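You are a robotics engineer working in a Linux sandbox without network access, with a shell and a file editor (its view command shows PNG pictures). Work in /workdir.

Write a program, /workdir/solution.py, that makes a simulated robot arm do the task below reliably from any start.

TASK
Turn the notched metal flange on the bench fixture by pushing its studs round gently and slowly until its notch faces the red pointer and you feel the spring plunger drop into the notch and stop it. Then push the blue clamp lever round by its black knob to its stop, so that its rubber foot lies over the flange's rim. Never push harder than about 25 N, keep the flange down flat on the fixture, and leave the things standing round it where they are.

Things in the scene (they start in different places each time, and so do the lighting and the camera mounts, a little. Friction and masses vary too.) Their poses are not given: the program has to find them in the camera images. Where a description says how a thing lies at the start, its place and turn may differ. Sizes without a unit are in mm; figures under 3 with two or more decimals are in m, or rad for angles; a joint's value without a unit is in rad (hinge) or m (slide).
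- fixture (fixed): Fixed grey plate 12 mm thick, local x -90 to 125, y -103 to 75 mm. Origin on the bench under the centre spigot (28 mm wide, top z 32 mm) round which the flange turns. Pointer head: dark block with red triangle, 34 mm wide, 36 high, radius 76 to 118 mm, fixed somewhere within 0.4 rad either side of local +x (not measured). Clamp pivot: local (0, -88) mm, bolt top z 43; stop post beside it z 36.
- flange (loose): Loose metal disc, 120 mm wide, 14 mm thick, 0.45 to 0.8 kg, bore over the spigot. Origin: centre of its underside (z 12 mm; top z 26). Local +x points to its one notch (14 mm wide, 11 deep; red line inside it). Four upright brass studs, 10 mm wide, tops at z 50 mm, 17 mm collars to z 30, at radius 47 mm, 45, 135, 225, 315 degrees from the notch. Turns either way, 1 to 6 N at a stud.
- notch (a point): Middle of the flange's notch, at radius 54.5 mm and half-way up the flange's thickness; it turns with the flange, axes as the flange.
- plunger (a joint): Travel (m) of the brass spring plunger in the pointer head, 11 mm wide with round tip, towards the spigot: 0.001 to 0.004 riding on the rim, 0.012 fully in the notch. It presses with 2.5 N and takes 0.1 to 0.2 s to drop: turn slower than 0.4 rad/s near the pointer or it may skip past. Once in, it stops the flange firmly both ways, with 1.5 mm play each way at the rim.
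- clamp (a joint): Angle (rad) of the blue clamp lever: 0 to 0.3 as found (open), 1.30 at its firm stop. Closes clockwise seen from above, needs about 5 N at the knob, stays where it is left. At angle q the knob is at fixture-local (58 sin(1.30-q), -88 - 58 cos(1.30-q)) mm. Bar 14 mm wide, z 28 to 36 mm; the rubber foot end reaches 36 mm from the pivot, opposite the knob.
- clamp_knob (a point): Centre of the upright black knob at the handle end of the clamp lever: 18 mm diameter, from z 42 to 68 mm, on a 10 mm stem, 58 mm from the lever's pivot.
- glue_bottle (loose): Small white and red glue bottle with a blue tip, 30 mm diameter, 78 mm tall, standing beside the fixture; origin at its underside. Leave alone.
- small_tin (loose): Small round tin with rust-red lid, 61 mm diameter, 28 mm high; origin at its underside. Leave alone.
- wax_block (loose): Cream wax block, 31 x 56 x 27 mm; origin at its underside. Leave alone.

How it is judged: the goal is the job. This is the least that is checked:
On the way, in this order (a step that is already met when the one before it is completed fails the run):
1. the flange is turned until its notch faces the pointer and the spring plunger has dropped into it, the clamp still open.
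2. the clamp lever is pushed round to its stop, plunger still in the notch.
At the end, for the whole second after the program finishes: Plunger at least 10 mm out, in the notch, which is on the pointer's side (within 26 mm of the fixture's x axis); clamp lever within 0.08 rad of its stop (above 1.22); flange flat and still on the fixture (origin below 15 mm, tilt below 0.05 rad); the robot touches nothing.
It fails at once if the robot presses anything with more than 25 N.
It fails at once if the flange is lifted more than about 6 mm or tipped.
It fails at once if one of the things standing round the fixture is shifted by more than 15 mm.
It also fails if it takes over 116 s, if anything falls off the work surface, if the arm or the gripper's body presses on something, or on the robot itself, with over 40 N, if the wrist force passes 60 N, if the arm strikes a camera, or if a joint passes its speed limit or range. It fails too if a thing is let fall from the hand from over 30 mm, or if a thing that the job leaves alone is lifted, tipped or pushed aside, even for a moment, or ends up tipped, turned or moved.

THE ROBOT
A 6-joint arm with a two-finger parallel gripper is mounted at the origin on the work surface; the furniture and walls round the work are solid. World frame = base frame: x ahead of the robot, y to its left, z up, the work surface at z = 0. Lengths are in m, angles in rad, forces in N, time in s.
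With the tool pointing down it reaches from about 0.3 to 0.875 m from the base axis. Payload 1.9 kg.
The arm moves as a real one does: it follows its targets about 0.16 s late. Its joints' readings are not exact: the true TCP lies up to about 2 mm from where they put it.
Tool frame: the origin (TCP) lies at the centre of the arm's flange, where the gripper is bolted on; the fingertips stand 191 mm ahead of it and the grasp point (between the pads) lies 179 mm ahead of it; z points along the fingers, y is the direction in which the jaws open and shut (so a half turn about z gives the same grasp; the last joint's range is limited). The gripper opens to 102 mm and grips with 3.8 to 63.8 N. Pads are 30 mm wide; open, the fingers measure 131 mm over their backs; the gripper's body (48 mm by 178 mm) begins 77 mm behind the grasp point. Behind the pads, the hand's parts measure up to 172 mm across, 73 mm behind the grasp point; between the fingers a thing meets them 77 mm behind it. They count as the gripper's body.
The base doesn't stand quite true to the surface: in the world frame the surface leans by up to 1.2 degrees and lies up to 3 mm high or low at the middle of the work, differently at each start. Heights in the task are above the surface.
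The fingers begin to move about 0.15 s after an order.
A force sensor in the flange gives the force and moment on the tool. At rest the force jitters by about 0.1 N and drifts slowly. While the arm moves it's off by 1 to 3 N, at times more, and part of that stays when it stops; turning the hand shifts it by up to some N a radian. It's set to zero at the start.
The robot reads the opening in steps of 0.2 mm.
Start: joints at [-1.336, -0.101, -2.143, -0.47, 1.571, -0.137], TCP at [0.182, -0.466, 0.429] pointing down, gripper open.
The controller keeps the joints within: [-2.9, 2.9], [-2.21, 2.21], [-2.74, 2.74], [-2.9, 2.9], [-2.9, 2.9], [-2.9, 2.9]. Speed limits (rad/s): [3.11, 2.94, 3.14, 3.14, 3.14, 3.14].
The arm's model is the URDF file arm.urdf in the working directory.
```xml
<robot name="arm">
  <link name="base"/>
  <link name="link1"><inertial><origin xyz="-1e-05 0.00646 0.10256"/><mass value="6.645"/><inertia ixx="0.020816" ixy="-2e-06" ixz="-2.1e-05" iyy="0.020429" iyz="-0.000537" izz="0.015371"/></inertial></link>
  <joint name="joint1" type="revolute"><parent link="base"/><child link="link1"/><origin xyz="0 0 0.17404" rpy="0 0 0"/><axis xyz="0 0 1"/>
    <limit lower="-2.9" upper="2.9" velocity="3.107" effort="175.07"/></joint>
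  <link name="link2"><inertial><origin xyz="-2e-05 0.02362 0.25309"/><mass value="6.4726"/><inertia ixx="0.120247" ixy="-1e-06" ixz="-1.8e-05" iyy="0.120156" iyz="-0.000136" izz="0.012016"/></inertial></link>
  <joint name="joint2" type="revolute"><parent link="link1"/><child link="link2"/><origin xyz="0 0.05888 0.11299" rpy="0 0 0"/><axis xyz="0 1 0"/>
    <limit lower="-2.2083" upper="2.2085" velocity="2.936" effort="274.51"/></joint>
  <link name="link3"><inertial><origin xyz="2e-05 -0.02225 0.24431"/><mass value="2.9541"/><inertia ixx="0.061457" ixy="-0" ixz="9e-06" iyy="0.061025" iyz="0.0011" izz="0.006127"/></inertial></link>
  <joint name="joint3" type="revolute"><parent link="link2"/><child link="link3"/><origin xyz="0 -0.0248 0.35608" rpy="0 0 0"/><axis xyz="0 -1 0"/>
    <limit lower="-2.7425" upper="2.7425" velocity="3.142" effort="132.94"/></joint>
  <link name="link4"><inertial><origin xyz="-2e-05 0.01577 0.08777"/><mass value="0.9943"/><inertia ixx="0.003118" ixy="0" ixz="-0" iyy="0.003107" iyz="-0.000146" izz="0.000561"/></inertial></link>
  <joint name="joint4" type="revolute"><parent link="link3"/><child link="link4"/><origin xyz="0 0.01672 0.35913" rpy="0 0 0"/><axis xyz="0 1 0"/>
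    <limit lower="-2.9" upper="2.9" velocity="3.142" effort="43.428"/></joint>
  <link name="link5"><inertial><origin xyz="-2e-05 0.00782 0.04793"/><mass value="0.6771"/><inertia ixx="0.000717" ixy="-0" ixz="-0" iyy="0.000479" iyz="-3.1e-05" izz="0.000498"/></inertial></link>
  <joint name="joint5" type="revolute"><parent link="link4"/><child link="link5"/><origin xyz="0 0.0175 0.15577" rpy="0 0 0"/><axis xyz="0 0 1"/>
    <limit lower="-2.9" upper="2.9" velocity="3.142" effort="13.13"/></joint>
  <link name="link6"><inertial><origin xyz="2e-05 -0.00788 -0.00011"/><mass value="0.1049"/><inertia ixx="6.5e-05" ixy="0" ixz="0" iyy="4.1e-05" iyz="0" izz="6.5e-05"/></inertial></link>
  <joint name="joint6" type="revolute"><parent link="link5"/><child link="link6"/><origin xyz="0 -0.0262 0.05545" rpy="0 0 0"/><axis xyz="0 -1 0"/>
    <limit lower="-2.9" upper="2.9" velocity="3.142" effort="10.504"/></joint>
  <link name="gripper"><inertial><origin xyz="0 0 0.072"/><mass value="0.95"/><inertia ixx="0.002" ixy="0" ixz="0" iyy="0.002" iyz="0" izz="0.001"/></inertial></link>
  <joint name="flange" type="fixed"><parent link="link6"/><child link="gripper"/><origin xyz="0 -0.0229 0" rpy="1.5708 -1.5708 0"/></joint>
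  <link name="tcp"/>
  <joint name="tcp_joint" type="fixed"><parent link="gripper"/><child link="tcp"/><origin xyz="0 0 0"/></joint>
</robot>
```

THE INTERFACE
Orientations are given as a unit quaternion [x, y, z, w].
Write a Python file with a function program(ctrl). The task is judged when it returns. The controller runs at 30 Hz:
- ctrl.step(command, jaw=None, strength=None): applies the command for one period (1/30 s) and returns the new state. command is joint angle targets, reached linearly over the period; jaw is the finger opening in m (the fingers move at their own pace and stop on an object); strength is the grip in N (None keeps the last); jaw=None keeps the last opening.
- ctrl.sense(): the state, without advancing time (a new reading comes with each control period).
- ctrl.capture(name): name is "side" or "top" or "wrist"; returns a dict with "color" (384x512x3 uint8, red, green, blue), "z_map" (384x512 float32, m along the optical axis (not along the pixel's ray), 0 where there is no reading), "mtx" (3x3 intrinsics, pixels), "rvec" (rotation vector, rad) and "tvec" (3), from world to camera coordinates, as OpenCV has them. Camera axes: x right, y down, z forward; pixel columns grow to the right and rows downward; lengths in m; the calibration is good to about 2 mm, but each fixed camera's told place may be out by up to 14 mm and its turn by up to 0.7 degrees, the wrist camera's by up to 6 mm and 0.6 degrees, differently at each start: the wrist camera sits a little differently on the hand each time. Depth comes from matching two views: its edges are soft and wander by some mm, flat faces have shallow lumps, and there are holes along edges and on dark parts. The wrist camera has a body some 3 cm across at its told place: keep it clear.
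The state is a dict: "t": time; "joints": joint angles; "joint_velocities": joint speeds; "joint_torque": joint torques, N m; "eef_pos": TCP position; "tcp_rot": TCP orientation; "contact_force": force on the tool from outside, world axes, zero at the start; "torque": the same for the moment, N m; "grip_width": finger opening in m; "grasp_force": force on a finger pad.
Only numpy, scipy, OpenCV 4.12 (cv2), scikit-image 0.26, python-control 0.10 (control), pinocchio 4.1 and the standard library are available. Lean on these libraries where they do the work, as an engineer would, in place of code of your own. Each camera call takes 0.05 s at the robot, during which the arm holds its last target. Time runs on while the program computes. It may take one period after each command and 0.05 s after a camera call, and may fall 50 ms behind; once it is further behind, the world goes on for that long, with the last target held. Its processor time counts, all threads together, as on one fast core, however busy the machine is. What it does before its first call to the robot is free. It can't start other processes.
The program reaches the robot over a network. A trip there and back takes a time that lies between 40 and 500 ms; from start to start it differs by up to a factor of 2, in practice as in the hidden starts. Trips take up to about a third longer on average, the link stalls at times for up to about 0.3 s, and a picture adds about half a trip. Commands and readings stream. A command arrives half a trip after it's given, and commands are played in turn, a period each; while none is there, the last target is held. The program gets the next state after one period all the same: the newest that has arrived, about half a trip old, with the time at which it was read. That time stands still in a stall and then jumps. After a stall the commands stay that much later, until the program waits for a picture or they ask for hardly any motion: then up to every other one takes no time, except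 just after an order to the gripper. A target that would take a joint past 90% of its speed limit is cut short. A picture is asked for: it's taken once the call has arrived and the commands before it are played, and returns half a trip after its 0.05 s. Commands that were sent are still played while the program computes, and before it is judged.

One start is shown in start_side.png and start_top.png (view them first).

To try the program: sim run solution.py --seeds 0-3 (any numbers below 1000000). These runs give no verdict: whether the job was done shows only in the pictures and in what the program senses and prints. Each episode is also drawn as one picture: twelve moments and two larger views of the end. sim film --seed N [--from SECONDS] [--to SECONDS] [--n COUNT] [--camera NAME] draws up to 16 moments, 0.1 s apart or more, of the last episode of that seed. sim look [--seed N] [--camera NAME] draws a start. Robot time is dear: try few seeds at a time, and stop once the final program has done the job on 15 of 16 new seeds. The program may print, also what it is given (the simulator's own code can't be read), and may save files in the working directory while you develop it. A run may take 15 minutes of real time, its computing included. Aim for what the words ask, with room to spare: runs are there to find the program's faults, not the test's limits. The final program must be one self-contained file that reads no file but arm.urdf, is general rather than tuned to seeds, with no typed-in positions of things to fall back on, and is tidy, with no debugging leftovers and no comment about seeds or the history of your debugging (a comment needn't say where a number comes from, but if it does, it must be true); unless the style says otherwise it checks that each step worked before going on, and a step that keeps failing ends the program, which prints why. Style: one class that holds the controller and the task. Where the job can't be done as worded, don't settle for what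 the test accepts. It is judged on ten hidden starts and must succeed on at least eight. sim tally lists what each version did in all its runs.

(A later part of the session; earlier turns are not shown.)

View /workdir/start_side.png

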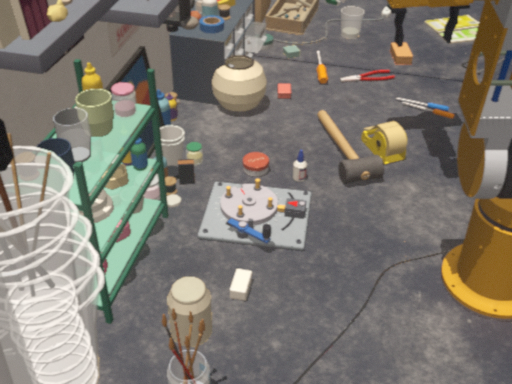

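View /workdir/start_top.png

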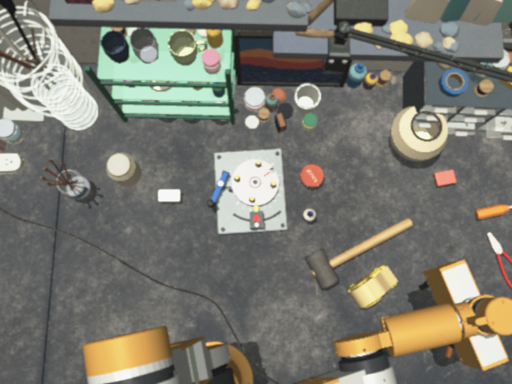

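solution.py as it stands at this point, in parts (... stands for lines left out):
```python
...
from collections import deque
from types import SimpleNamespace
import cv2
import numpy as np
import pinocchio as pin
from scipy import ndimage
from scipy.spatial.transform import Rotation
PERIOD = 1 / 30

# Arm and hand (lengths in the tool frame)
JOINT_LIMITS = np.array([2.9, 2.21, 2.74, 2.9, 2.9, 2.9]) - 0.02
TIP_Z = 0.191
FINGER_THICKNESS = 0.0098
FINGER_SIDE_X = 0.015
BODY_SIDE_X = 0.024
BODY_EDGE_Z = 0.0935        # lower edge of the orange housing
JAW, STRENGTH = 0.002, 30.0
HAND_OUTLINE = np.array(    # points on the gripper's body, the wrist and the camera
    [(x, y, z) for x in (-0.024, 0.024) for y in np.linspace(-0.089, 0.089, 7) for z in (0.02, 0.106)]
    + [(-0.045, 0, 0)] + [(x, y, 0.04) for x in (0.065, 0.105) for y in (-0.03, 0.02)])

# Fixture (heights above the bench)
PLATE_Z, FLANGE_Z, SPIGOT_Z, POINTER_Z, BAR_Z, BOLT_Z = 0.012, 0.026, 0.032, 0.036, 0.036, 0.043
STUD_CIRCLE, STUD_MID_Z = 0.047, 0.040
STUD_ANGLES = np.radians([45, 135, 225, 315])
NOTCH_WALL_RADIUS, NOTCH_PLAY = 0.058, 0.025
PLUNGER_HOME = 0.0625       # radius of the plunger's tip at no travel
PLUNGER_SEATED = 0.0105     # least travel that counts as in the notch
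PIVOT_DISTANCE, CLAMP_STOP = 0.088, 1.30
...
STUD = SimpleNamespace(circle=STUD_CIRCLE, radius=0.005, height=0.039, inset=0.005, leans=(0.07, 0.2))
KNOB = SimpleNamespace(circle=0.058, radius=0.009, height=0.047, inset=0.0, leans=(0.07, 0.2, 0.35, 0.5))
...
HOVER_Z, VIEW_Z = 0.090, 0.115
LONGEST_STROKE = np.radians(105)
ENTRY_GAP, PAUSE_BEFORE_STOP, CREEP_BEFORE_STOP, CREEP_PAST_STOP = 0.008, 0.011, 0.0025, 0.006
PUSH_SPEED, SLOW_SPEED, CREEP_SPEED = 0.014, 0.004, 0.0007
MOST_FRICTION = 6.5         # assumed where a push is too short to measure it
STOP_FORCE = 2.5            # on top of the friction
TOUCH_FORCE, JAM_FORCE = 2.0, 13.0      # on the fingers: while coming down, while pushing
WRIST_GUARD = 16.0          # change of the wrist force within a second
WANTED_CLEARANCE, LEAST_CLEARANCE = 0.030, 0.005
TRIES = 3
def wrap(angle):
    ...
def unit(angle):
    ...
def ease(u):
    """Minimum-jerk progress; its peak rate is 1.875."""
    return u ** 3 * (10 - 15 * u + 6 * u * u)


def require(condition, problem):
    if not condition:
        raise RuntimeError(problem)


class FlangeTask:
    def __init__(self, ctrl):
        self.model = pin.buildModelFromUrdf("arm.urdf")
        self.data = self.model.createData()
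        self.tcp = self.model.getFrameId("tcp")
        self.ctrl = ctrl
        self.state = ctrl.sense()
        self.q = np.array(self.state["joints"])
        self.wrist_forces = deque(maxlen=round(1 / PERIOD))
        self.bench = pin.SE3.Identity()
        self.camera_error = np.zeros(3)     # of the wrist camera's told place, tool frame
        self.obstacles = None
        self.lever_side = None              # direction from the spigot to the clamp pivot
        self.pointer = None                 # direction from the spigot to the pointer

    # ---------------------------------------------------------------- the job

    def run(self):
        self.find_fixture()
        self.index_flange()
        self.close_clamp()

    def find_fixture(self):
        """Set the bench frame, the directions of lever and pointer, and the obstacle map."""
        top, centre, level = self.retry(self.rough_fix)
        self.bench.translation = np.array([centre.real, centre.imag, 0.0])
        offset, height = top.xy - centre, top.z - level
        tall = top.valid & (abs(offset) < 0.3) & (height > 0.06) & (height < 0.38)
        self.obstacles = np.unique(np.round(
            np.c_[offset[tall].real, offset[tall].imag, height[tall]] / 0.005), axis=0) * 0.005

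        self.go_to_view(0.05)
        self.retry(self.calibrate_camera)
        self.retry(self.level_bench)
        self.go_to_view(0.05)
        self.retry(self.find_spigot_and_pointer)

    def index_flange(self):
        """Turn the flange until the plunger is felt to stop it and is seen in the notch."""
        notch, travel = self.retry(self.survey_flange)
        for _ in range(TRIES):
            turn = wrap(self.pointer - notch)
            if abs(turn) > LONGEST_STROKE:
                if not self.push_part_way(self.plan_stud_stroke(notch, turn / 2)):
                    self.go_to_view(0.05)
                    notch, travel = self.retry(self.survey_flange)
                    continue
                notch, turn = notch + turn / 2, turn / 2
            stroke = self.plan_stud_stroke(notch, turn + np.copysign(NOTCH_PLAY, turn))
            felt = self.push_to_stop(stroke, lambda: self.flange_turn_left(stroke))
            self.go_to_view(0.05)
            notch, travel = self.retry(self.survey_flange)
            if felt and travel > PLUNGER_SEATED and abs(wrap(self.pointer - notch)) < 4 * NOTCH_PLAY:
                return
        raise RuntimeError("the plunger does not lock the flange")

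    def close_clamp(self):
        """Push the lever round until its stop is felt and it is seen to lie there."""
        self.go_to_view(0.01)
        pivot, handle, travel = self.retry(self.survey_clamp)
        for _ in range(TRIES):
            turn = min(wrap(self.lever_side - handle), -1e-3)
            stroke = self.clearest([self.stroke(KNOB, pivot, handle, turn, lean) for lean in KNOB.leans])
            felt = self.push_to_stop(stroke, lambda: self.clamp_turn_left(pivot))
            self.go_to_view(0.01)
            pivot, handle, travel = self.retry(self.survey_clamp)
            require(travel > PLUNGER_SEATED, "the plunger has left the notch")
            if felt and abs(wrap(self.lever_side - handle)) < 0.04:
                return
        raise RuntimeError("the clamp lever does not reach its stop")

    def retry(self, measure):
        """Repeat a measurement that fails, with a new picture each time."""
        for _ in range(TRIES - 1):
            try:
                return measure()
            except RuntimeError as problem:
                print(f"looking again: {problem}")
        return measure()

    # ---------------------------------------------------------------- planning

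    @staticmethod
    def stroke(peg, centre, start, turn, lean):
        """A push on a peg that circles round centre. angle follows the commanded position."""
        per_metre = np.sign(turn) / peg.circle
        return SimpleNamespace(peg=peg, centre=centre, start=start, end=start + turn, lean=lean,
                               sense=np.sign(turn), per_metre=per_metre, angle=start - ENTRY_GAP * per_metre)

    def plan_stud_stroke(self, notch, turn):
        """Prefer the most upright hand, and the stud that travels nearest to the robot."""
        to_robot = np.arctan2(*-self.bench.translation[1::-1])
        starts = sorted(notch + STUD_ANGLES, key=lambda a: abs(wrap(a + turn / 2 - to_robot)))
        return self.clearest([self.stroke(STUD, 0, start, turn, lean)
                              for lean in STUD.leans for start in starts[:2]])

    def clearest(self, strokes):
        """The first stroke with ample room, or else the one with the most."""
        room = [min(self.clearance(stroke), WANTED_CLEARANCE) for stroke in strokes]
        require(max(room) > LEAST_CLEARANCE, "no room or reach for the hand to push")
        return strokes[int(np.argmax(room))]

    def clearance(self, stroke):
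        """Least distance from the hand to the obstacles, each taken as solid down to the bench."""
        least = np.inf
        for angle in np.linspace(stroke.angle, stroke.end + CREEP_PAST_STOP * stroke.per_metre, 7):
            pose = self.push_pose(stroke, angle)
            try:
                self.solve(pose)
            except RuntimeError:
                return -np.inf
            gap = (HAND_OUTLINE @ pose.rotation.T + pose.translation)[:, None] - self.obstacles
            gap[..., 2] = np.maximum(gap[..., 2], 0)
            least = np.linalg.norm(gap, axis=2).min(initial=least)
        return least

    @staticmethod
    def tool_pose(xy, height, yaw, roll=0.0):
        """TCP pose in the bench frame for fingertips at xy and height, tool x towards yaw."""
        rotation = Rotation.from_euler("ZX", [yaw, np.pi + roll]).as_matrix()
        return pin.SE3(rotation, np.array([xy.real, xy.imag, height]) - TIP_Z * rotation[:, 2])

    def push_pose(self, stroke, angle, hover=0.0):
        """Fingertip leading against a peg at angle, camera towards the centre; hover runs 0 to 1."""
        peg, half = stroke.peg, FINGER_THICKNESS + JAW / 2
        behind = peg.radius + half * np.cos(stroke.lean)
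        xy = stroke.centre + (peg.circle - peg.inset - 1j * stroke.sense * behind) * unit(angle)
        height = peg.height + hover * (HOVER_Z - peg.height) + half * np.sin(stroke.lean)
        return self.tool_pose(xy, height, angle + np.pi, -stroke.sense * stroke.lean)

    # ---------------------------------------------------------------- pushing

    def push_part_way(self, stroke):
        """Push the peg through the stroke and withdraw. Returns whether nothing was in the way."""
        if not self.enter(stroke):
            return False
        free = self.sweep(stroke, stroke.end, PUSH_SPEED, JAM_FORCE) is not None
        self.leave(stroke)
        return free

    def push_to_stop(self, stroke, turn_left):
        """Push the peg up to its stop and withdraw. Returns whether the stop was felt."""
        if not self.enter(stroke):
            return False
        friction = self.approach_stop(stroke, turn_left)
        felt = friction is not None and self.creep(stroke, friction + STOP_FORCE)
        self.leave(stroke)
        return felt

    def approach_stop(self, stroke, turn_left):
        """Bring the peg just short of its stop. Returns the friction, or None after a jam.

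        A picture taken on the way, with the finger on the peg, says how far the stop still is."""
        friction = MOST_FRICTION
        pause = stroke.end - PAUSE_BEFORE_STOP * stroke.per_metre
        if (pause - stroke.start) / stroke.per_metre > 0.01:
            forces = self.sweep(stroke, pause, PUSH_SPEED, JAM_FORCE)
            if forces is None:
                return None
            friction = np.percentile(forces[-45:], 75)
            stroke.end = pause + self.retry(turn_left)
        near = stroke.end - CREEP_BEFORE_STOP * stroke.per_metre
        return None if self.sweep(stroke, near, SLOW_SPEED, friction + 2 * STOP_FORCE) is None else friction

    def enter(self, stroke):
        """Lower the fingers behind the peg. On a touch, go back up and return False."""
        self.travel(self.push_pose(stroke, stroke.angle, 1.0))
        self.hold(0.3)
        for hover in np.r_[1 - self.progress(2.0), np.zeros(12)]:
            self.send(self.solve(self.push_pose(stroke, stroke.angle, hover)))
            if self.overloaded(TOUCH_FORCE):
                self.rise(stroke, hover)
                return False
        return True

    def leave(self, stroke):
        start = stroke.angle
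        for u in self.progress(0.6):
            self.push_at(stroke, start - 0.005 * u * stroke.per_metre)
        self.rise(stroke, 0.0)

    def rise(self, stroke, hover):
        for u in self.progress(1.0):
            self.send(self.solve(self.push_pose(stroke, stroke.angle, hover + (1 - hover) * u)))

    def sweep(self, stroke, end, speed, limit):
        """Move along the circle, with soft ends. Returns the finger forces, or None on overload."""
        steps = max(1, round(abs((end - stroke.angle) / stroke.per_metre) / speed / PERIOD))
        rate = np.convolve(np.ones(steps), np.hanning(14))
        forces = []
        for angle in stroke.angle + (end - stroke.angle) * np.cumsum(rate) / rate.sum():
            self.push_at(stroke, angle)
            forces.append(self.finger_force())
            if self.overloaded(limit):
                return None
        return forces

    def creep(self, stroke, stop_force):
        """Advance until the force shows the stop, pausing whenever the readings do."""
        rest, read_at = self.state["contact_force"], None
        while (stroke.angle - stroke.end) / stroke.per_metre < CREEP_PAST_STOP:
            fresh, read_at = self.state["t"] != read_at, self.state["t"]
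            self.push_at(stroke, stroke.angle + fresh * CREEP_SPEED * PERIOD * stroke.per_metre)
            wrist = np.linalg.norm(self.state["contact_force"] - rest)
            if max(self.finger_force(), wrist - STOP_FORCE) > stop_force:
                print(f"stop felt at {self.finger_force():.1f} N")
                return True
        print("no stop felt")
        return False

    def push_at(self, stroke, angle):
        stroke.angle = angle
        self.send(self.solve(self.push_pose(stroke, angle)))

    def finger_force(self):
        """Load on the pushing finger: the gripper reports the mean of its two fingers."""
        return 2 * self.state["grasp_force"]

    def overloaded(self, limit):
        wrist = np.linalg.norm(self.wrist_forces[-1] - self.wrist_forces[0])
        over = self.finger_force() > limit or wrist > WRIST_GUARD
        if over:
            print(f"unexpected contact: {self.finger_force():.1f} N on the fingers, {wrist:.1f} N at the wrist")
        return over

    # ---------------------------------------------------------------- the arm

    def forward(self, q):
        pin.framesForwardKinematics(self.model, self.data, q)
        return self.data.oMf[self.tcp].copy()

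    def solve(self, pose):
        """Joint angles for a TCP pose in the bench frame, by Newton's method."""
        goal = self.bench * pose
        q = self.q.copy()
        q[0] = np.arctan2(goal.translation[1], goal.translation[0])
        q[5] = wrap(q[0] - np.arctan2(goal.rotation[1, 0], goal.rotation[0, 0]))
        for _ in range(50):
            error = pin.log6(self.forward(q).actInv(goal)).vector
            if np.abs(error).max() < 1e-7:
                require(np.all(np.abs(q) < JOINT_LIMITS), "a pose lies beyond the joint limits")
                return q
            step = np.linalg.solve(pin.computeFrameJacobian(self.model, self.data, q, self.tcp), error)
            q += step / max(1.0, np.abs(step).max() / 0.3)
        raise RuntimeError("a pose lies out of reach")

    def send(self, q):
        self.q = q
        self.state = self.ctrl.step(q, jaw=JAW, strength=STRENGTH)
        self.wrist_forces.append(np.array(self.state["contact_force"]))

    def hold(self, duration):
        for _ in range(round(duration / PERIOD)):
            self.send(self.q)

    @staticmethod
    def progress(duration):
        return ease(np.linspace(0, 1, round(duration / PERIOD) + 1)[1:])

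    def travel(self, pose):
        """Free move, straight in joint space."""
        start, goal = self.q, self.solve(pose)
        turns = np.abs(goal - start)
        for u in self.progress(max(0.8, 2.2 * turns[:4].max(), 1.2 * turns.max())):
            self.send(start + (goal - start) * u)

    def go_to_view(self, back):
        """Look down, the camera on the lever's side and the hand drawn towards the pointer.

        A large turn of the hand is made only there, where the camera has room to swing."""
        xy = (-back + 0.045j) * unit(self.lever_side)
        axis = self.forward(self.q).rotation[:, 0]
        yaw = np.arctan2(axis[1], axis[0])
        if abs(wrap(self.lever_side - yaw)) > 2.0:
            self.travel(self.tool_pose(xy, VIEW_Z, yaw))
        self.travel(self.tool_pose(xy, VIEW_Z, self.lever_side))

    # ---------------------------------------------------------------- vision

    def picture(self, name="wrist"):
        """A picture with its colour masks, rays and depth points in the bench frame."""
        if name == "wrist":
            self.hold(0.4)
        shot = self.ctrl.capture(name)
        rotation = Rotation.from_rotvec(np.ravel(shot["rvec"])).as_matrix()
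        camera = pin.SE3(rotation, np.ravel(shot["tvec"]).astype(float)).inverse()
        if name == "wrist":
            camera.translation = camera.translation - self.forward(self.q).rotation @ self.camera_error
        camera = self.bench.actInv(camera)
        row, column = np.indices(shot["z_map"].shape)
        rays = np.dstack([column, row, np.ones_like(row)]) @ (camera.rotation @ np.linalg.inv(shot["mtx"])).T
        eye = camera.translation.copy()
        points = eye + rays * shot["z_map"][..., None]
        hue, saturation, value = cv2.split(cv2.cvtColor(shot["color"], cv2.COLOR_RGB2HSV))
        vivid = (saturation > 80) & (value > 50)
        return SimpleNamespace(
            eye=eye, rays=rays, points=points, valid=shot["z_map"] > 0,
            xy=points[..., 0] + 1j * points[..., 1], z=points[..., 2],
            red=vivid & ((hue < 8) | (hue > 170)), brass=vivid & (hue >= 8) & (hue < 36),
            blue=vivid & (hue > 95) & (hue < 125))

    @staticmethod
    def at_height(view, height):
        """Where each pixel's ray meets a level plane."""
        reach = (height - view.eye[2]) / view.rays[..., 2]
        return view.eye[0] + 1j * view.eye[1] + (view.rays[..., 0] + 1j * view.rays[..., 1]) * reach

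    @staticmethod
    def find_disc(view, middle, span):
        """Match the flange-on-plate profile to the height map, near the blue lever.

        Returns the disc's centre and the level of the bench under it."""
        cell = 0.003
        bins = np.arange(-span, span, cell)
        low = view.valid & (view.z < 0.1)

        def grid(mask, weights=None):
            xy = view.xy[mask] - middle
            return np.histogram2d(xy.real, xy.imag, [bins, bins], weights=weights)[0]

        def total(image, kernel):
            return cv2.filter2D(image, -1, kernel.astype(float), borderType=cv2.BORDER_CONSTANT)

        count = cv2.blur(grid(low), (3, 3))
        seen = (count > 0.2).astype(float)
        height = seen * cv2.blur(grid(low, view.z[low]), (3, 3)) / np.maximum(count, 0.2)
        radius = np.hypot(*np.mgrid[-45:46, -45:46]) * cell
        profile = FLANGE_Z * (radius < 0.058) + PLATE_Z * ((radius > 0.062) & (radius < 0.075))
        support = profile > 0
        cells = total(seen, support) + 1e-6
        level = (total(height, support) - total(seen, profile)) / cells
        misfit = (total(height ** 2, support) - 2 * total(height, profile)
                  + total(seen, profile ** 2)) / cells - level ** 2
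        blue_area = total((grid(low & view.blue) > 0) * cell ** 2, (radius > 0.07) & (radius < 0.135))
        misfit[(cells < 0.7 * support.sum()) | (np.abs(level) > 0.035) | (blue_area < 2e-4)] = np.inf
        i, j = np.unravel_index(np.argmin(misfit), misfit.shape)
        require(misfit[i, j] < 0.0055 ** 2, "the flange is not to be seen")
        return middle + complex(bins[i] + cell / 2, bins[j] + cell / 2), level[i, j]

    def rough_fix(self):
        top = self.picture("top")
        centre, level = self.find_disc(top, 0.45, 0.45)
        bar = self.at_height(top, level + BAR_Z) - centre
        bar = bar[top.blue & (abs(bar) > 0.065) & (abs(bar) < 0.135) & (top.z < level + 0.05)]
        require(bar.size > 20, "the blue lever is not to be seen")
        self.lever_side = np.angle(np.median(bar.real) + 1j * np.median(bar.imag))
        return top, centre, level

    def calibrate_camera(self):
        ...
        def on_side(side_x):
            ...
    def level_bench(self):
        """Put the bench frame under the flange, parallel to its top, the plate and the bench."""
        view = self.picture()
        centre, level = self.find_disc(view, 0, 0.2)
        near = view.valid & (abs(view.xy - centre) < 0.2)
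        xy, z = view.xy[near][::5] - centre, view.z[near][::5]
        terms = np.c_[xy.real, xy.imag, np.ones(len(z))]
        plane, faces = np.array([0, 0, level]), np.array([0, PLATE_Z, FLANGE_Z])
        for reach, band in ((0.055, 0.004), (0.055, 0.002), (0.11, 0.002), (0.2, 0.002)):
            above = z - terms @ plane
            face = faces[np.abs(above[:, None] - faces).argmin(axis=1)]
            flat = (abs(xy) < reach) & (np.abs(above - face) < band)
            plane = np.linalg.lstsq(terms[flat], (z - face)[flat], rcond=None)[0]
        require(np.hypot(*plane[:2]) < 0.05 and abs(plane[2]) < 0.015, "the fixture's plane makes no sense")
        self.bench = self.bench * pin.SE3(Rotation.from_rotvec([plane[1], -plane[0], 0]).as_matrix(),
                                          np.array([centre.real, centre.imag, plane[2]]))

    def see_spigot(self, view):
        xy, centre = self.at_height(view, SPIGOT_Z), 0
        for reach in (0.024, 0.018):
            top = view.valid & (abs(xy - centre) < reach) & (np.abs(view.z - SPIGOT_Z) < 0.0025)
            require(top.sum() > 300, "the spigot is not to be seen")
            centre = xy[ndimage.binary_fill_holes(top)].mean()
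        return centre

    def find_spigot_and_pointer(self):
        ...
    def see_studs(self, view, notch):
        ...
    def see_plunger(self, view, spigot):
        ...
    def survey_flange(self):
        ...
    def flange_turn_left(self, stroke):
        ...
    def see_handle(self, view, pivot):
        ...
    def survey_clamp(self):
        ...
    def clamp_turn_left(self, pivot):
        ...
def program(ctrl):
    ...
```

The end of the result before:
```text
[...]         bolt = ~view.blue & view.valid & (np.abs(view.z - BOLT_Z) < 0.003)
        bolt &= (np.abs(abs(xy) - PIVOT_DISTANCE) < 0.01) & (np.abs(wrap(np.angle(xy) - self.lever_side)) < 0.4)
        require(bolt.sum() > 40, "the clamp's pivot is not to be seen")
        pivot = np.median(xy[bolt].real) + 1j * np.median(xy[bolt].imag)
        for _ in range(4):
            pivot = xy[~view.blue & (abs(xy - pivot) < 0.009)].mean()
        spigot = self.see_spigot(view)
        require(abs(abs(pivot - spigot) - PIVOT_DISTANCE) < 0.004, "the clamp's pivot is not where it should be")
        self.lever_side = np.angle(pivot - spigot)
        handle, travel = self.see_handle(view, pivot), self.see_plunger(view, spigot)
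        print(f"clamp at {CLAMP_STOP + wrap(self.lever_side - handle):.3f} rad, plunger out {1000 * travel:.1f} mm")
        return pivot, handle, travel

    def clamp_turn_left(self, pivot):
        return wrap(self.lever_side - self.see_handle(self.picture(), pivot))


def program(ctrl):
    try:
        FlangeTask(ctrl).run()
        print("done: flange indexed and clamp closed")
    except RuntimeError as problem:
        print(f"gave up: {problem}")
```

```bash
cd /workdir; python - <<'E'
s=open('solution.py').read()
def sub(a,b,n=1):
    global s
    assert s.count(a)==n,(s.count(a),a); s=s.replace(a,b)
sub("BODY_SIDE_X = 0.024\n","")
sub('"""Minimum-jerk progress; its peak rate is 1.875."""','"""Minimum-jerk progress from 0 to 1."""')
sub('''def find_disc(view, middle, span):
        """Match the flange-on-plate profile to the height map, near the blue lever.
''','''def find_disc(view, middle, span, near_blue):
        """Match the flange-on-plate profile to the height map, if asked only beside something blue.
''')
sub('''        blue_area = total((grid(low & view.blue) > 0) * cell ** 2, (radius > 0.07) & (radius < 0.135))
        misfit[(cells < 0.7 * support.sum()) | (np.abs(level) > 0.035) | (blue_area < 2e-4)] = np.inf
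''','''        misfit[(cells < 0.7 * support.sum()) | (np.abs(level) > 0.035)] = np.inf
        if near_blue:
            blue_area = total((grid(low & view.blue) > 0) * cell ** 2, (radius > 0.07) & (radius < 0.135))
            misfit[blue_area < 2e-4] = np.inf
''')
sub("0.0055 ** 2","0.006 ** 2")
sub("find_disc(top, 0.45, 0.45)","find_disc(top, 0.45, 0.45, near_blue=True)")
sub("find_disc(view, 0, 0.2)","find_disc(view, 0, 0.2, near_blue=False)")
sub("Returns the friction, or None after a jam.","Returns the friction, or None after a jam or a miss.")
sub('''            stroke.end = pause + self.retry(turn_left)
''','''            left = self.retry(turn_left)
            if abs(left / stroke.per_metre - PAUSE_BEFORE_STOP) > ENTRY_GAP:
                print("the peg has not followed the finger")
                return None
            stroke.end = pause + left
''')
sub('''    def rough_fix(self):
''','''    def rough_fix(self):
        """Find the flange and the lever's side in the top view."""
''')
sub('''    def see_spigot(self, view):
''','''    def see_spigot(self, view):
        """Centre of the spigot's top, which unlike the flange has no play."""
''')
open('solution.py','w').write(s)
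E
sim run solution.py --seeds 100-103
```

```text
seed 100: ran (61.16 s, 0.51 s of it while the program computed)
  peaks (forces smoothed over 0.04 s; joint_speed as a share of its limit): {'wrist_N': 11.46, 'joint_speed': 0.49}
  printed:
    notch -93.2 deg from the pointer, plunger out 3.3 mm
    stop felt at 5.0 N
    notch 1.0 deg from the pointer, plunger out 12.7 mm
    clamp at 0.290 rad, plunger out 12.3 mm
    stop felt at 7.6 N
    clamp at 1.297 rad, plunger out 12.3 mm
    done: flange indexed and clamp closed
seed 101: ran (75.54 s, 0.57 s of it while the program computed)
  peaks (forces smoothed over 0.04 s; joint_speed as a share of its limit): {'wrist_N': 12.47, 'joint_speed': 0.49}
  printed:
    notch 143.2 deg from the pointer, plunger out 3.6 mm
    stop felt at 4.1 N
    notch -1.3 deg from the pointer, plunger out 12.7 mm
    clamp at 0.107 rad, plunger out 12.5 mm
    stop felt at 7.4 N
    clamp at 1.291 rad, plunger out 12.5 mm
    done: flange indexed and clamp closed
seed 102: ran (73.29 s, 0.36 s of it while the program computed)
  peaks (forces smoothed over 0.04 s; joint_speed as a share of its limit): {'wrist_N': 11.87, 'joint_speed': 0.5}
  printed:
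    notch 177.9 deg from the pointer, plunger out 2.6 mm
    stop felt at 4.3 N
    notch -1.4 deg from the pointer, plunger out 12.0 mm
    clamp at 0.046 rad, plunger out 11.7 mm
    stop felt at 7.3 N
    clamp at 1.296 rad, plunger out 12.0 mm
    done: flange indexed and clamp closed
seed 103: ran (72.43 s, 0.32 s of it while the program computed)
  peaks (forces smoothed over 0.04 s; joint_speed as a share of its limit): {'wrist_N': 10.98, 'joint_speed': 0.49}
  printed:
    notch -123.9 deg from the pointer, plunger out 3.9 mm
    stop felt at 5.6 N
    notch 1.1 deg from the pointer, plunger out 12.9 mm
    clamp at 0.005 rad, plunger out 13.0 mm
    stop felt at 7.3 N
    clamp at 1.286 rad, plunger out 13.0 mm
    done: flange indexed and clamp closed
seed 100 drawn, picture: /workdir/pics/film_18_100.png
seed 101 drawn, picture: /workdir/pics/film_18_101.png
seed 102 drawn, picture: /workdir/pics/film_18_102.png
seed 103 drawn, picture: /workdir/pics/film_18_103.png
4 run
```

View /workdir/pics/film_18_102.png

```bash
cd /workdir; sim run solution.py --seeds 104-107; sim run solution.py --seeds 108-111
```

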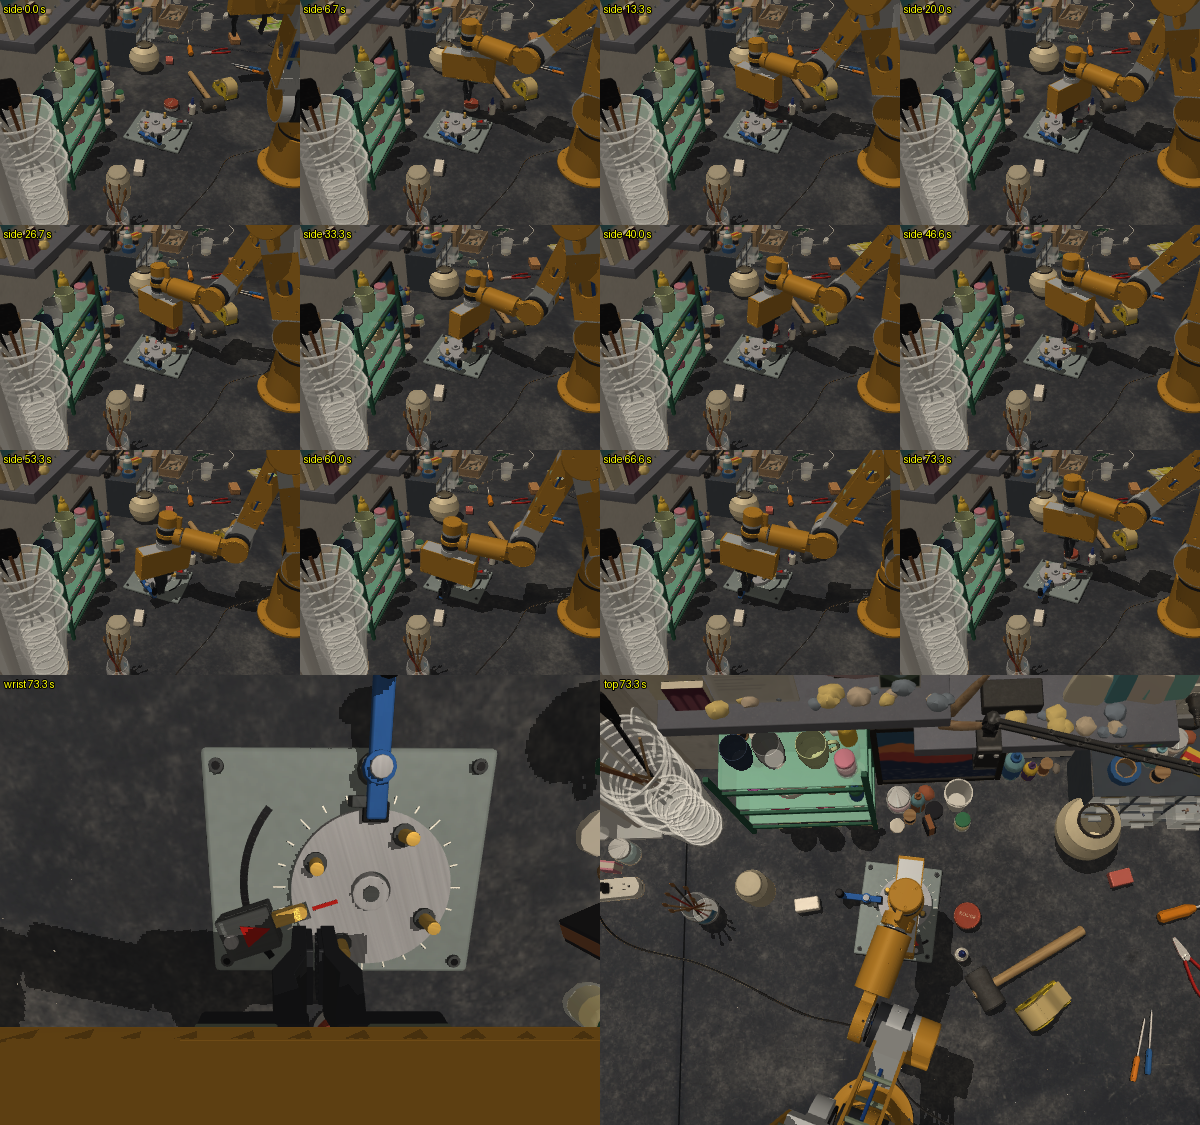

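```text
seed 104: ran (73.33 s, 0.63 s of it while the program computed)
  peaks (forces smoothed over 0.04 s; joint_speed as a share of its limit): {'wrist_N': 11.67, 'joint_speed': 0.49}
  printed:
    notch 153.5 deg from the pointer, plunger out 3.2 mm
    stop felt at 4.2 N
    notch -1.5 deg from the pointer, plunger out 12.2 mm
    clamp at 0.073 rad, plunger out 12.9 mm
    stop felt at 7.3 N
    clamp at 1.288 rad, plunger out 13.1 mm
    done: flange indexed and clamp closed
seed 105: ran (72.59 s, 0.3 s of it while the program computed)
  peaks (forces smoothed over 0.04 s; joint_speed as a share of its limit): {'wrist_N': 12.06, 'joint_speed': 0.49}
  printed:
    notch -149.1 deg from the pointer, plunger out 3.3 mm
    stop felt at 4.9 N
    notch 0.7 deg from the pointer, plunger out 12.7 mm
    clamp at 0.091 rad, plunger out 12.8 mm
    stop felt at 7.3 N
    clamp at 1.294 rad, plunger out 12.3 mm
    done: flange indexed and clamp closed
seed 106: ran (71.01 s, 0.18 s of it while the program computed)
  peaks (forces smoothed over 0.04 s; joint_speed as a share of its limit): {'wrist_N': 12.05, 'joint_speed': 0.49}
  printed:
    notch 118.1 deg from the pointer, plunger out 4.0 mm
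    stop felt at 4.4 N
    notch -1.1 deg from the pointer, plunger out 13.4 mm
    clamp at 0.077 rad, plunger out 13.2 mm
    stop felt at 7.8 N
    clamp at 1.293 rad, plunger out 12.9 mm
    done: flange indexed and clamp closed
seed 107: ran (57.11 s, 0.4 s of it while the program computed)
  peaks (forces smoothed over 0.04 s; joint_speed as a share of its limit): {'wrist_N': 11.97, 'joint_speed': 0.5}
  printed:
    notch -39.1 deg from the pointer, plunger out 3.8 mm
    stop felt at 5.1 N
    notch 1.2 deg from the pointer, plunger out 12.4 mm
    clamp at 0.273 rad, plunger out 13.3 mm
    stop felt at 7.5 N
    clamp at 1.297 rad, plunger out 12.7 mm
    done: flange indexed and clamp closed
seed 104 drawn, picture: /workdir/pics/film_22_104.png
seed 105 drawn, picture: /workdir/pics/film_22_105.png
seed 106 drawn, picture: /workdir/pics/film_22_106.png
seed 107 drawn, picture: /workdir/pics/film_22_107.png
4 run
seed 108: ran (60.86 s, 0.65 s of it while the program computed)
  peaks (forces smoothed over 0.04 s; joint_speed as a share of its limit): {'wrist_N': 12.55, 'joint_speed': 0.49}
  printed:
    notch -54.8 deg from the pointer, plunger out 3.9 mm
    stop felt at 5.3 N
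    notch 0.9 deg from the pointer, plunger out 12.4 mm
    clamp at 0.171 rad, plunger out 13.5 mm
    stop felt at 7.4 N
    clamp at 1.290 rad, plunger out 13.1 mm
    done: flange indexed and clamp closed
seed 109: ran (73.53 s, 0.42 s of it while the program computed)
  peaks (forces smoothed over 0.04 s; joint_speed as a share of its limit): {'wrist_N': 12.01, 'joint_speed': 0.5}
  printed:
    notch 178.5 deg from the pointer, plunger out 3.3 mm
    stop felt at 4.6 N
    notch -1.5 deg from the pointer, plunger out 12.5 mm
    clamp at 0.034 rad, plunger out 12.6 mm
    stop felt at 7.1 N
    clamp at 1.301 rad, plunger out 12.0 mm
    done: flange indexed and clamp closed
seed 110: ran (70.03 s, 0.44 s of it while the program computed)
  peaks (forces smoothed over 0.04 s; joint_speed as a share of its limit): {'wrist_N': 11.76, 'joint_speed': 0.49}
  printed:
    notch -141.2 deg from the pointer, plunger out 3.8 mm
    stop felt at 5.3 N
    notch 1.1 deg from the pointer, plunger out 12.5 mm
    clamp at 0.250 rad, plunger out 12.8 mm
    stop felt at 7.7 N
    clamp at 1.292 rad, plunger out 12.7 mm
    done: flange indexed and clamp closed
seed 111: ran (59.3 s, 0.29 s of it while the program computed)
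  peaks (forces smoothed over 0.04 s; joint_speed as a share of its limit): {'wrist_N': 10.99, 'joint_speed': 0.49}
  printed:
    notch -71.1 deg from the pointer, plunger out 3.8 mm
    stop felt at 5.6 N
    notch 0.9 deg from the pointer, plunger out 12.5 mm
    clamp at 0.149 rad, plunger out 13.1 mm
    stop felt at 7.6 N
    clamp at 1.296 rad, plunger out 12.9 mm
    done: flange indexed and clamp closed
seed 108 drawn, picture: /workdir/pics/film_26_108.png
seed 109 drawn, picture: /workdir/pics/film_26_109.png
seed 110 drawn, picture: /workdir/pics/film_26_110.png
seed 111 drawn, picture: /workdir/pics/film_26_111.png
4 run
```

```bash
cd /workdir; sim run solution.py --seeds 112-115; python - <<'E'
import cv2,glob,numpy as np
f=[glob.glob(f'/workdir/pics/film_*_{s}.png')[0] for s in range(100,116)]
I=[cv2.imread(x) for x in f]
a=[i[675:1025,130:560] for i in I]
cv2.imwrite('/workdir/dev/v.png',np.vstack([np.hstack(a[i:i+4]) for i in range(0,16,4)]))
b=[cv2.resize(np.hstack([i[70:200,90:240],i[520:650,990:1140]]),None,fx=1.6,fy=1.6,interpolation=cv2.INTER_CUBIC) for i in I]
cv2.imwrite('/workdir/dev/v2.png',cv2.convertScaleAbs(np.vstack([np.hstack(b[i:i+4]) for i in range(0,16,4)]),alpha=1.5))
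E
sim tally
```

View /workdir/dev/v.png

View /workdir/dev/v2.png

```text
seed 112: ran (70.47 s, 0.71 s of it while the program computed)
  peaks (forces smoothed over 0.04 s; joint_speed as a share of its limit): {'wrist_N': 11.58, 'joint_speed': 0.49}
  printed:
    notch 133.8 deg from the pointer, plunger out 3.3 mm
    stop felt at 4.6 N
    notch -1.2 deg from the pointer, plunger out 12.6 mm
    clamp at 0.097 rad, plunger out 12.8 mm
    stop felt at 7.5 N
    clamp at 1.295 rad, plunger out 12.7 mm
    done: flange indexed and clamp closed
seed 113: ran (60.05 s, 0.42 s of it while the program computed)
  peaks (forces smoothed over 0.04 s; joint_speed as a share of its limit): {'wrist_N': 9.9, 'joint_speed': 0.49}
  printed:
    notch 75.1 deg from the pointer, plunger out 3.5 mm
    stop felt at 4.8 N
    notch -1.1 deg from the pointer, plunger out 12.9 mm
    clamp at 0.046 rad, plunger out 13.0 mm
    stop felt at 7.0 N
    clamp at 1.292 rad, plunger out 12.8 mm
    done: flange indexed and clamp closed
seed 114: ran (73.66 s, 0.53 s of it while the program computed)
  peaks (forces smoothed over 0.04 s; joint_speed as a share of its limit): {'wrist_N': 11.14, 'joint_speed': 0.49}
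  printed:
    notch -176.9 deg from the pointer, plunger out 3.9 mm
    stop felt at 4.9 N
    notch 0.9 deg from the pointer, plunger out 12.5 mm
    clamp at 0.254 rad, plunger out 12.4 mm
    stop felt at 7.3 N
    clamp at 1.298 rad, plunger out 12.5 mm
    done: flange indexed and clamp closed
seed 115: ran (72.3 s, 0.34 s of it while the program computed)
  peaks (forces smoothed over 0.04 s; joint_speed as a share of its limit): {'wrist_N': 10.83, 'joint_speed': 0.49}
  printed:
    notch 168.4 deg from the pointer, plunger out 3.3 mm
    stop felt at 4.4 N
    notch -1.2 deg from the pointer, plunger out 12.6 mm
    clamp at 0.119 rad, plunger out 12.8 mm
    stop felt at 7.2 N
    clamp at 1.300 rad, plunger out 12.5 mm
    done: flange indexed and clamp closed
seed 112 drawn, picture: /workdir/pics/film_30_112.png
seed 113 drawn, picture: /workdir/pics/film_30_113.png
seed 114 drawn, picture: /workdir/pics/film_30_114.png
seed 115 drawn, picture: /workdir/pics/film_30_115.png
4 run
version 1, dev/grab.py: 1 runs, on seeds 1; peak wrist force 0 N, highest fall 0 mm, largest shift of a thing to be left alone 0 mm
version 2, dev/e1.py: 1 runs, on seeds 1; peak wrist force 19 N, highest fall 0 mm, largest shift of a thing to be left alone 0 mm
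version 3, dev/grab.py: 4 runs, on seeds 10,14,20-21; peak wrist force 0 N, highest fall 0 mm, largest shift of a thing to be left alone 0 mm
version 4, dev/rec.py: 1 runs, on seeds 1; peak wrist force 15 N, highest fall 0 mm, largest shift of a thing to be left alone 0 mm
version 5, dev/rec.py: 3 runs, on seeds 12,20-21; peak wrist force 12 N, highest fall 0 mm, largest shift of a thing to be left alone 0 mm
version 6, dev/rec.py: 4 runs, on seeds 10,17-19; peak wrist force 13 N, highest fall 0 mm, largest shift of a thing to be left alone 0 mm
version 7, solution.py as it stands: 16 runs, on seeds 100-115; peak wrist force 13 N, highest fall 0 mm, largest shift of a thing to be left alone 0 mm
```

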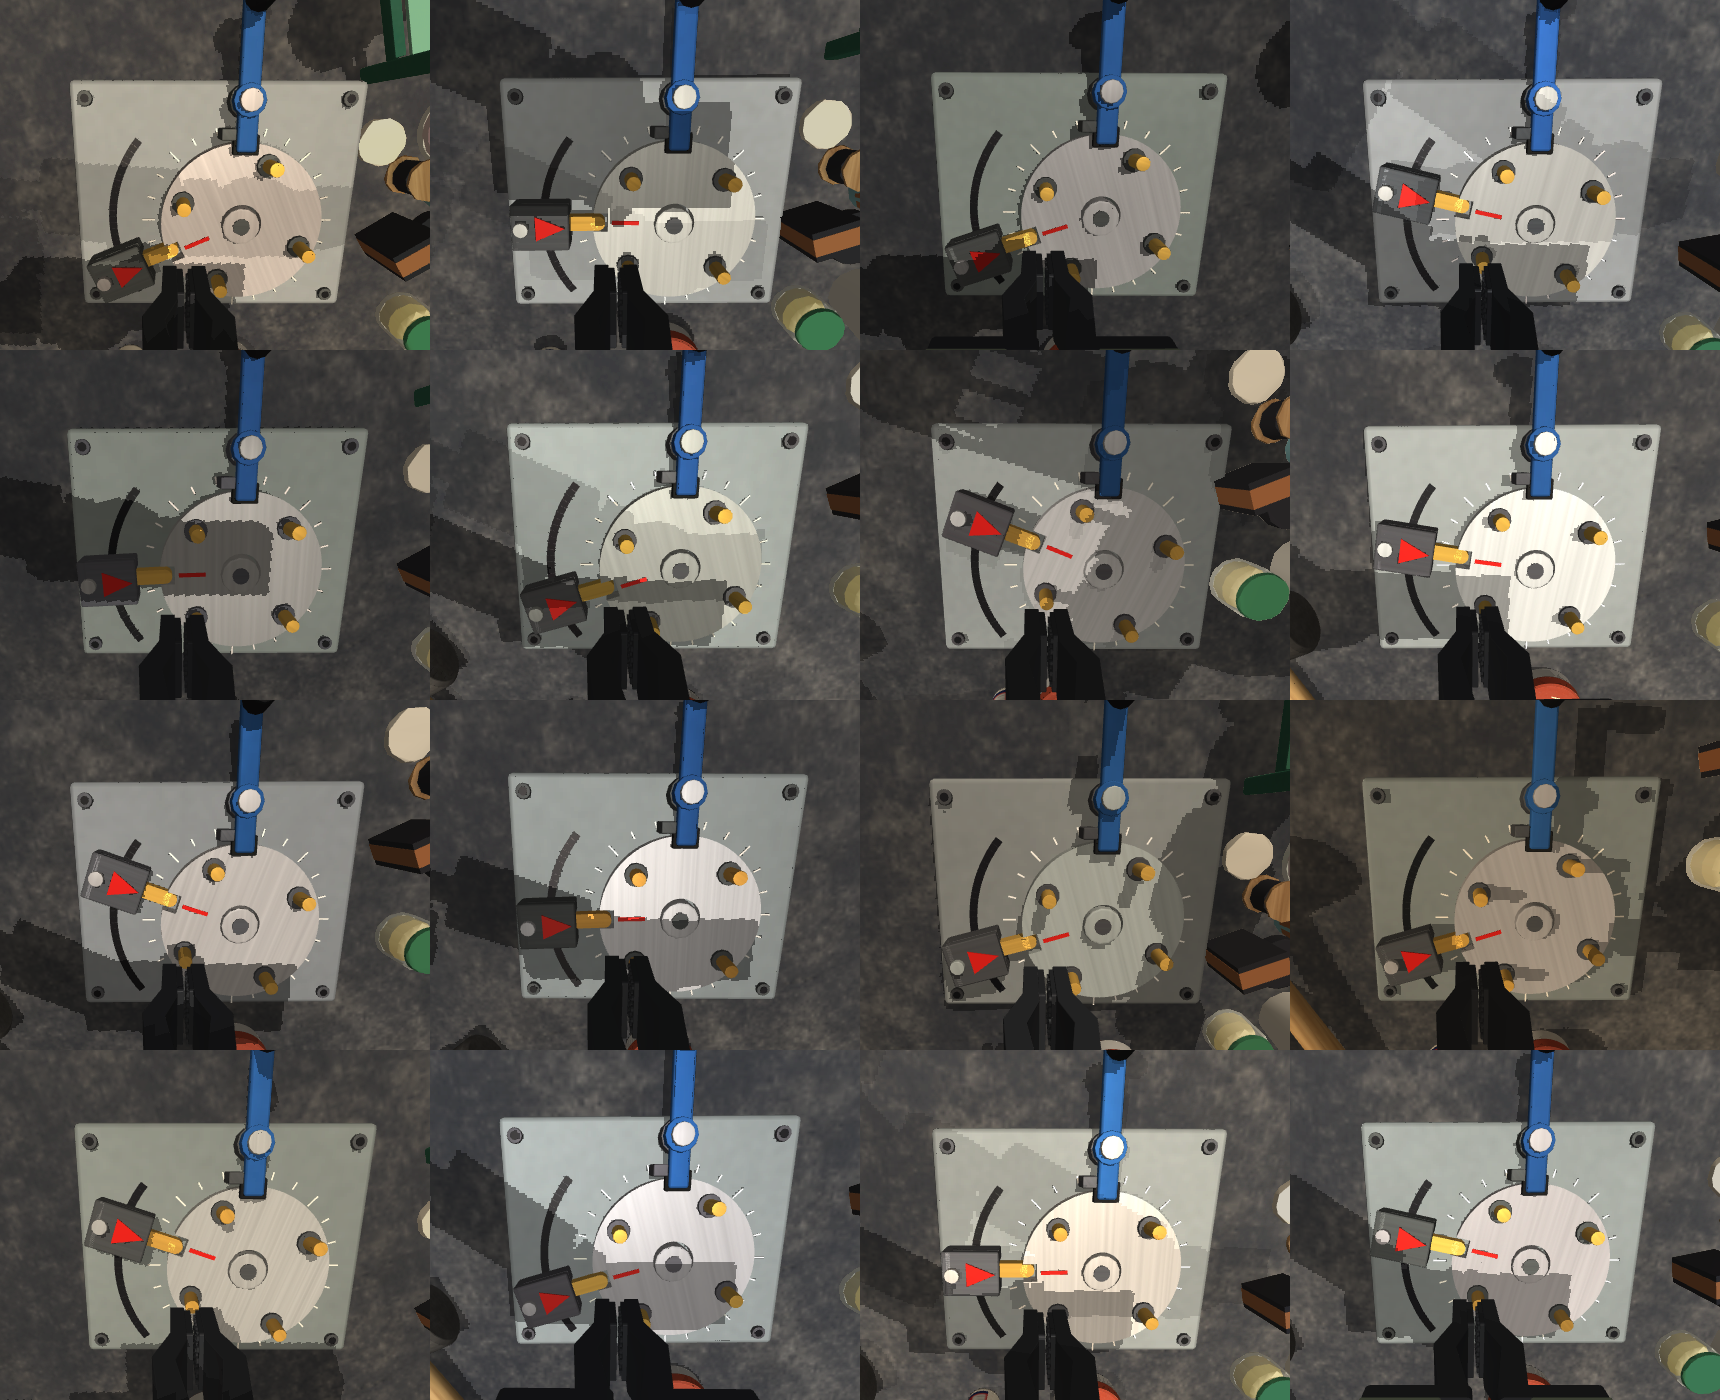

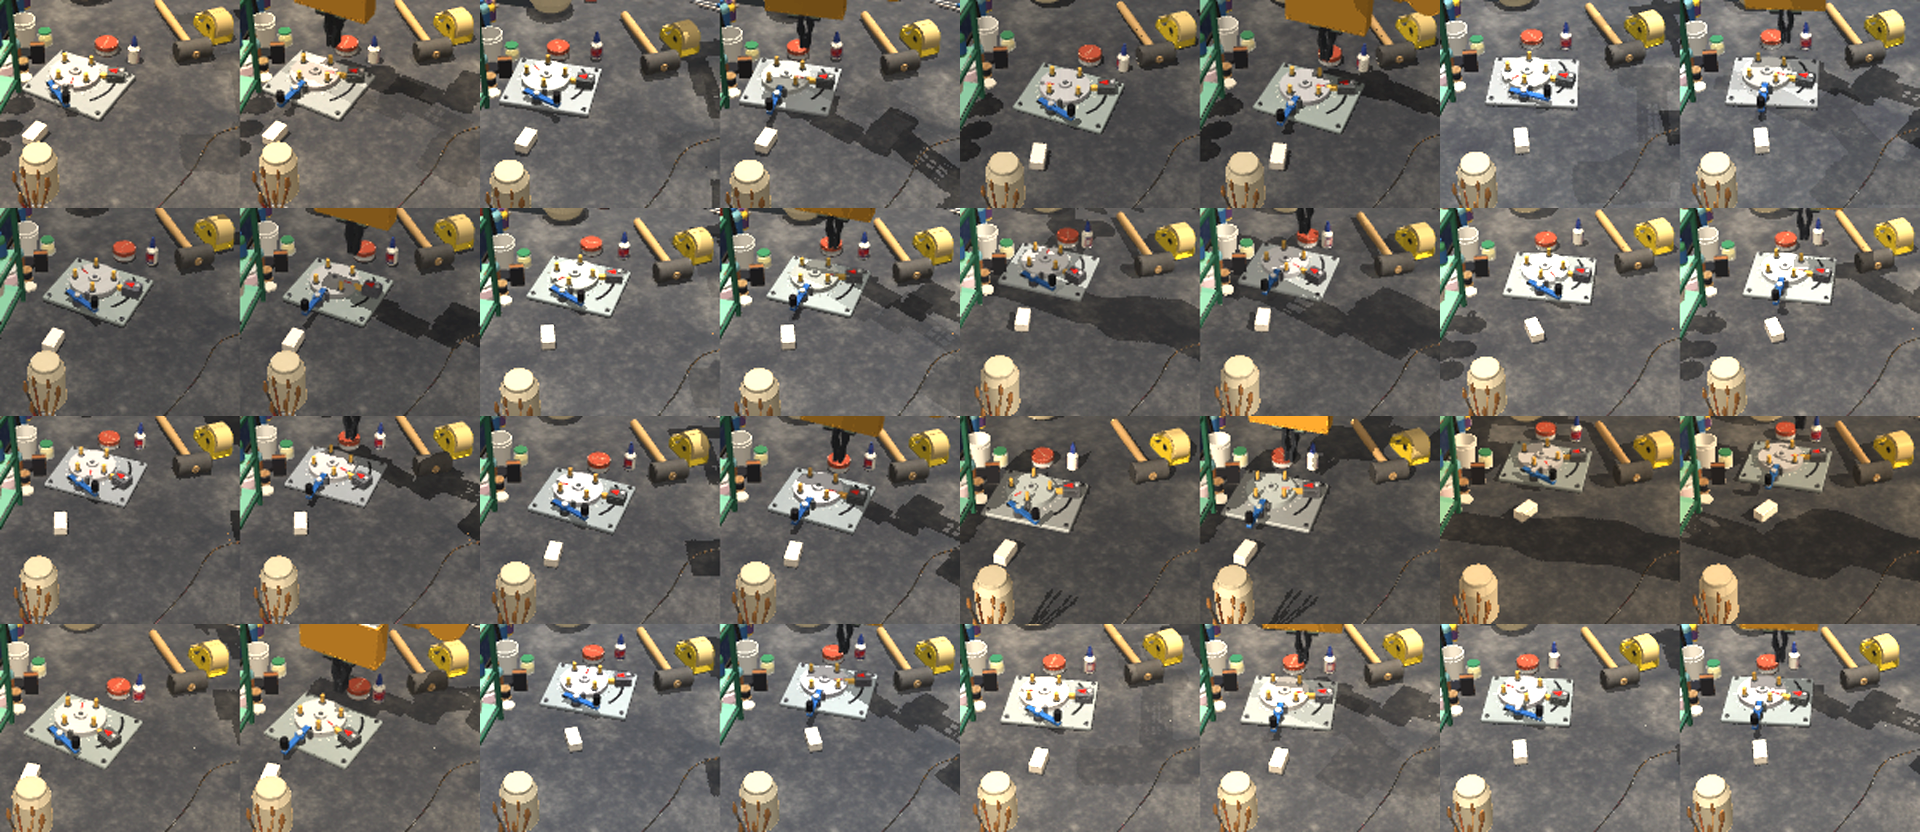

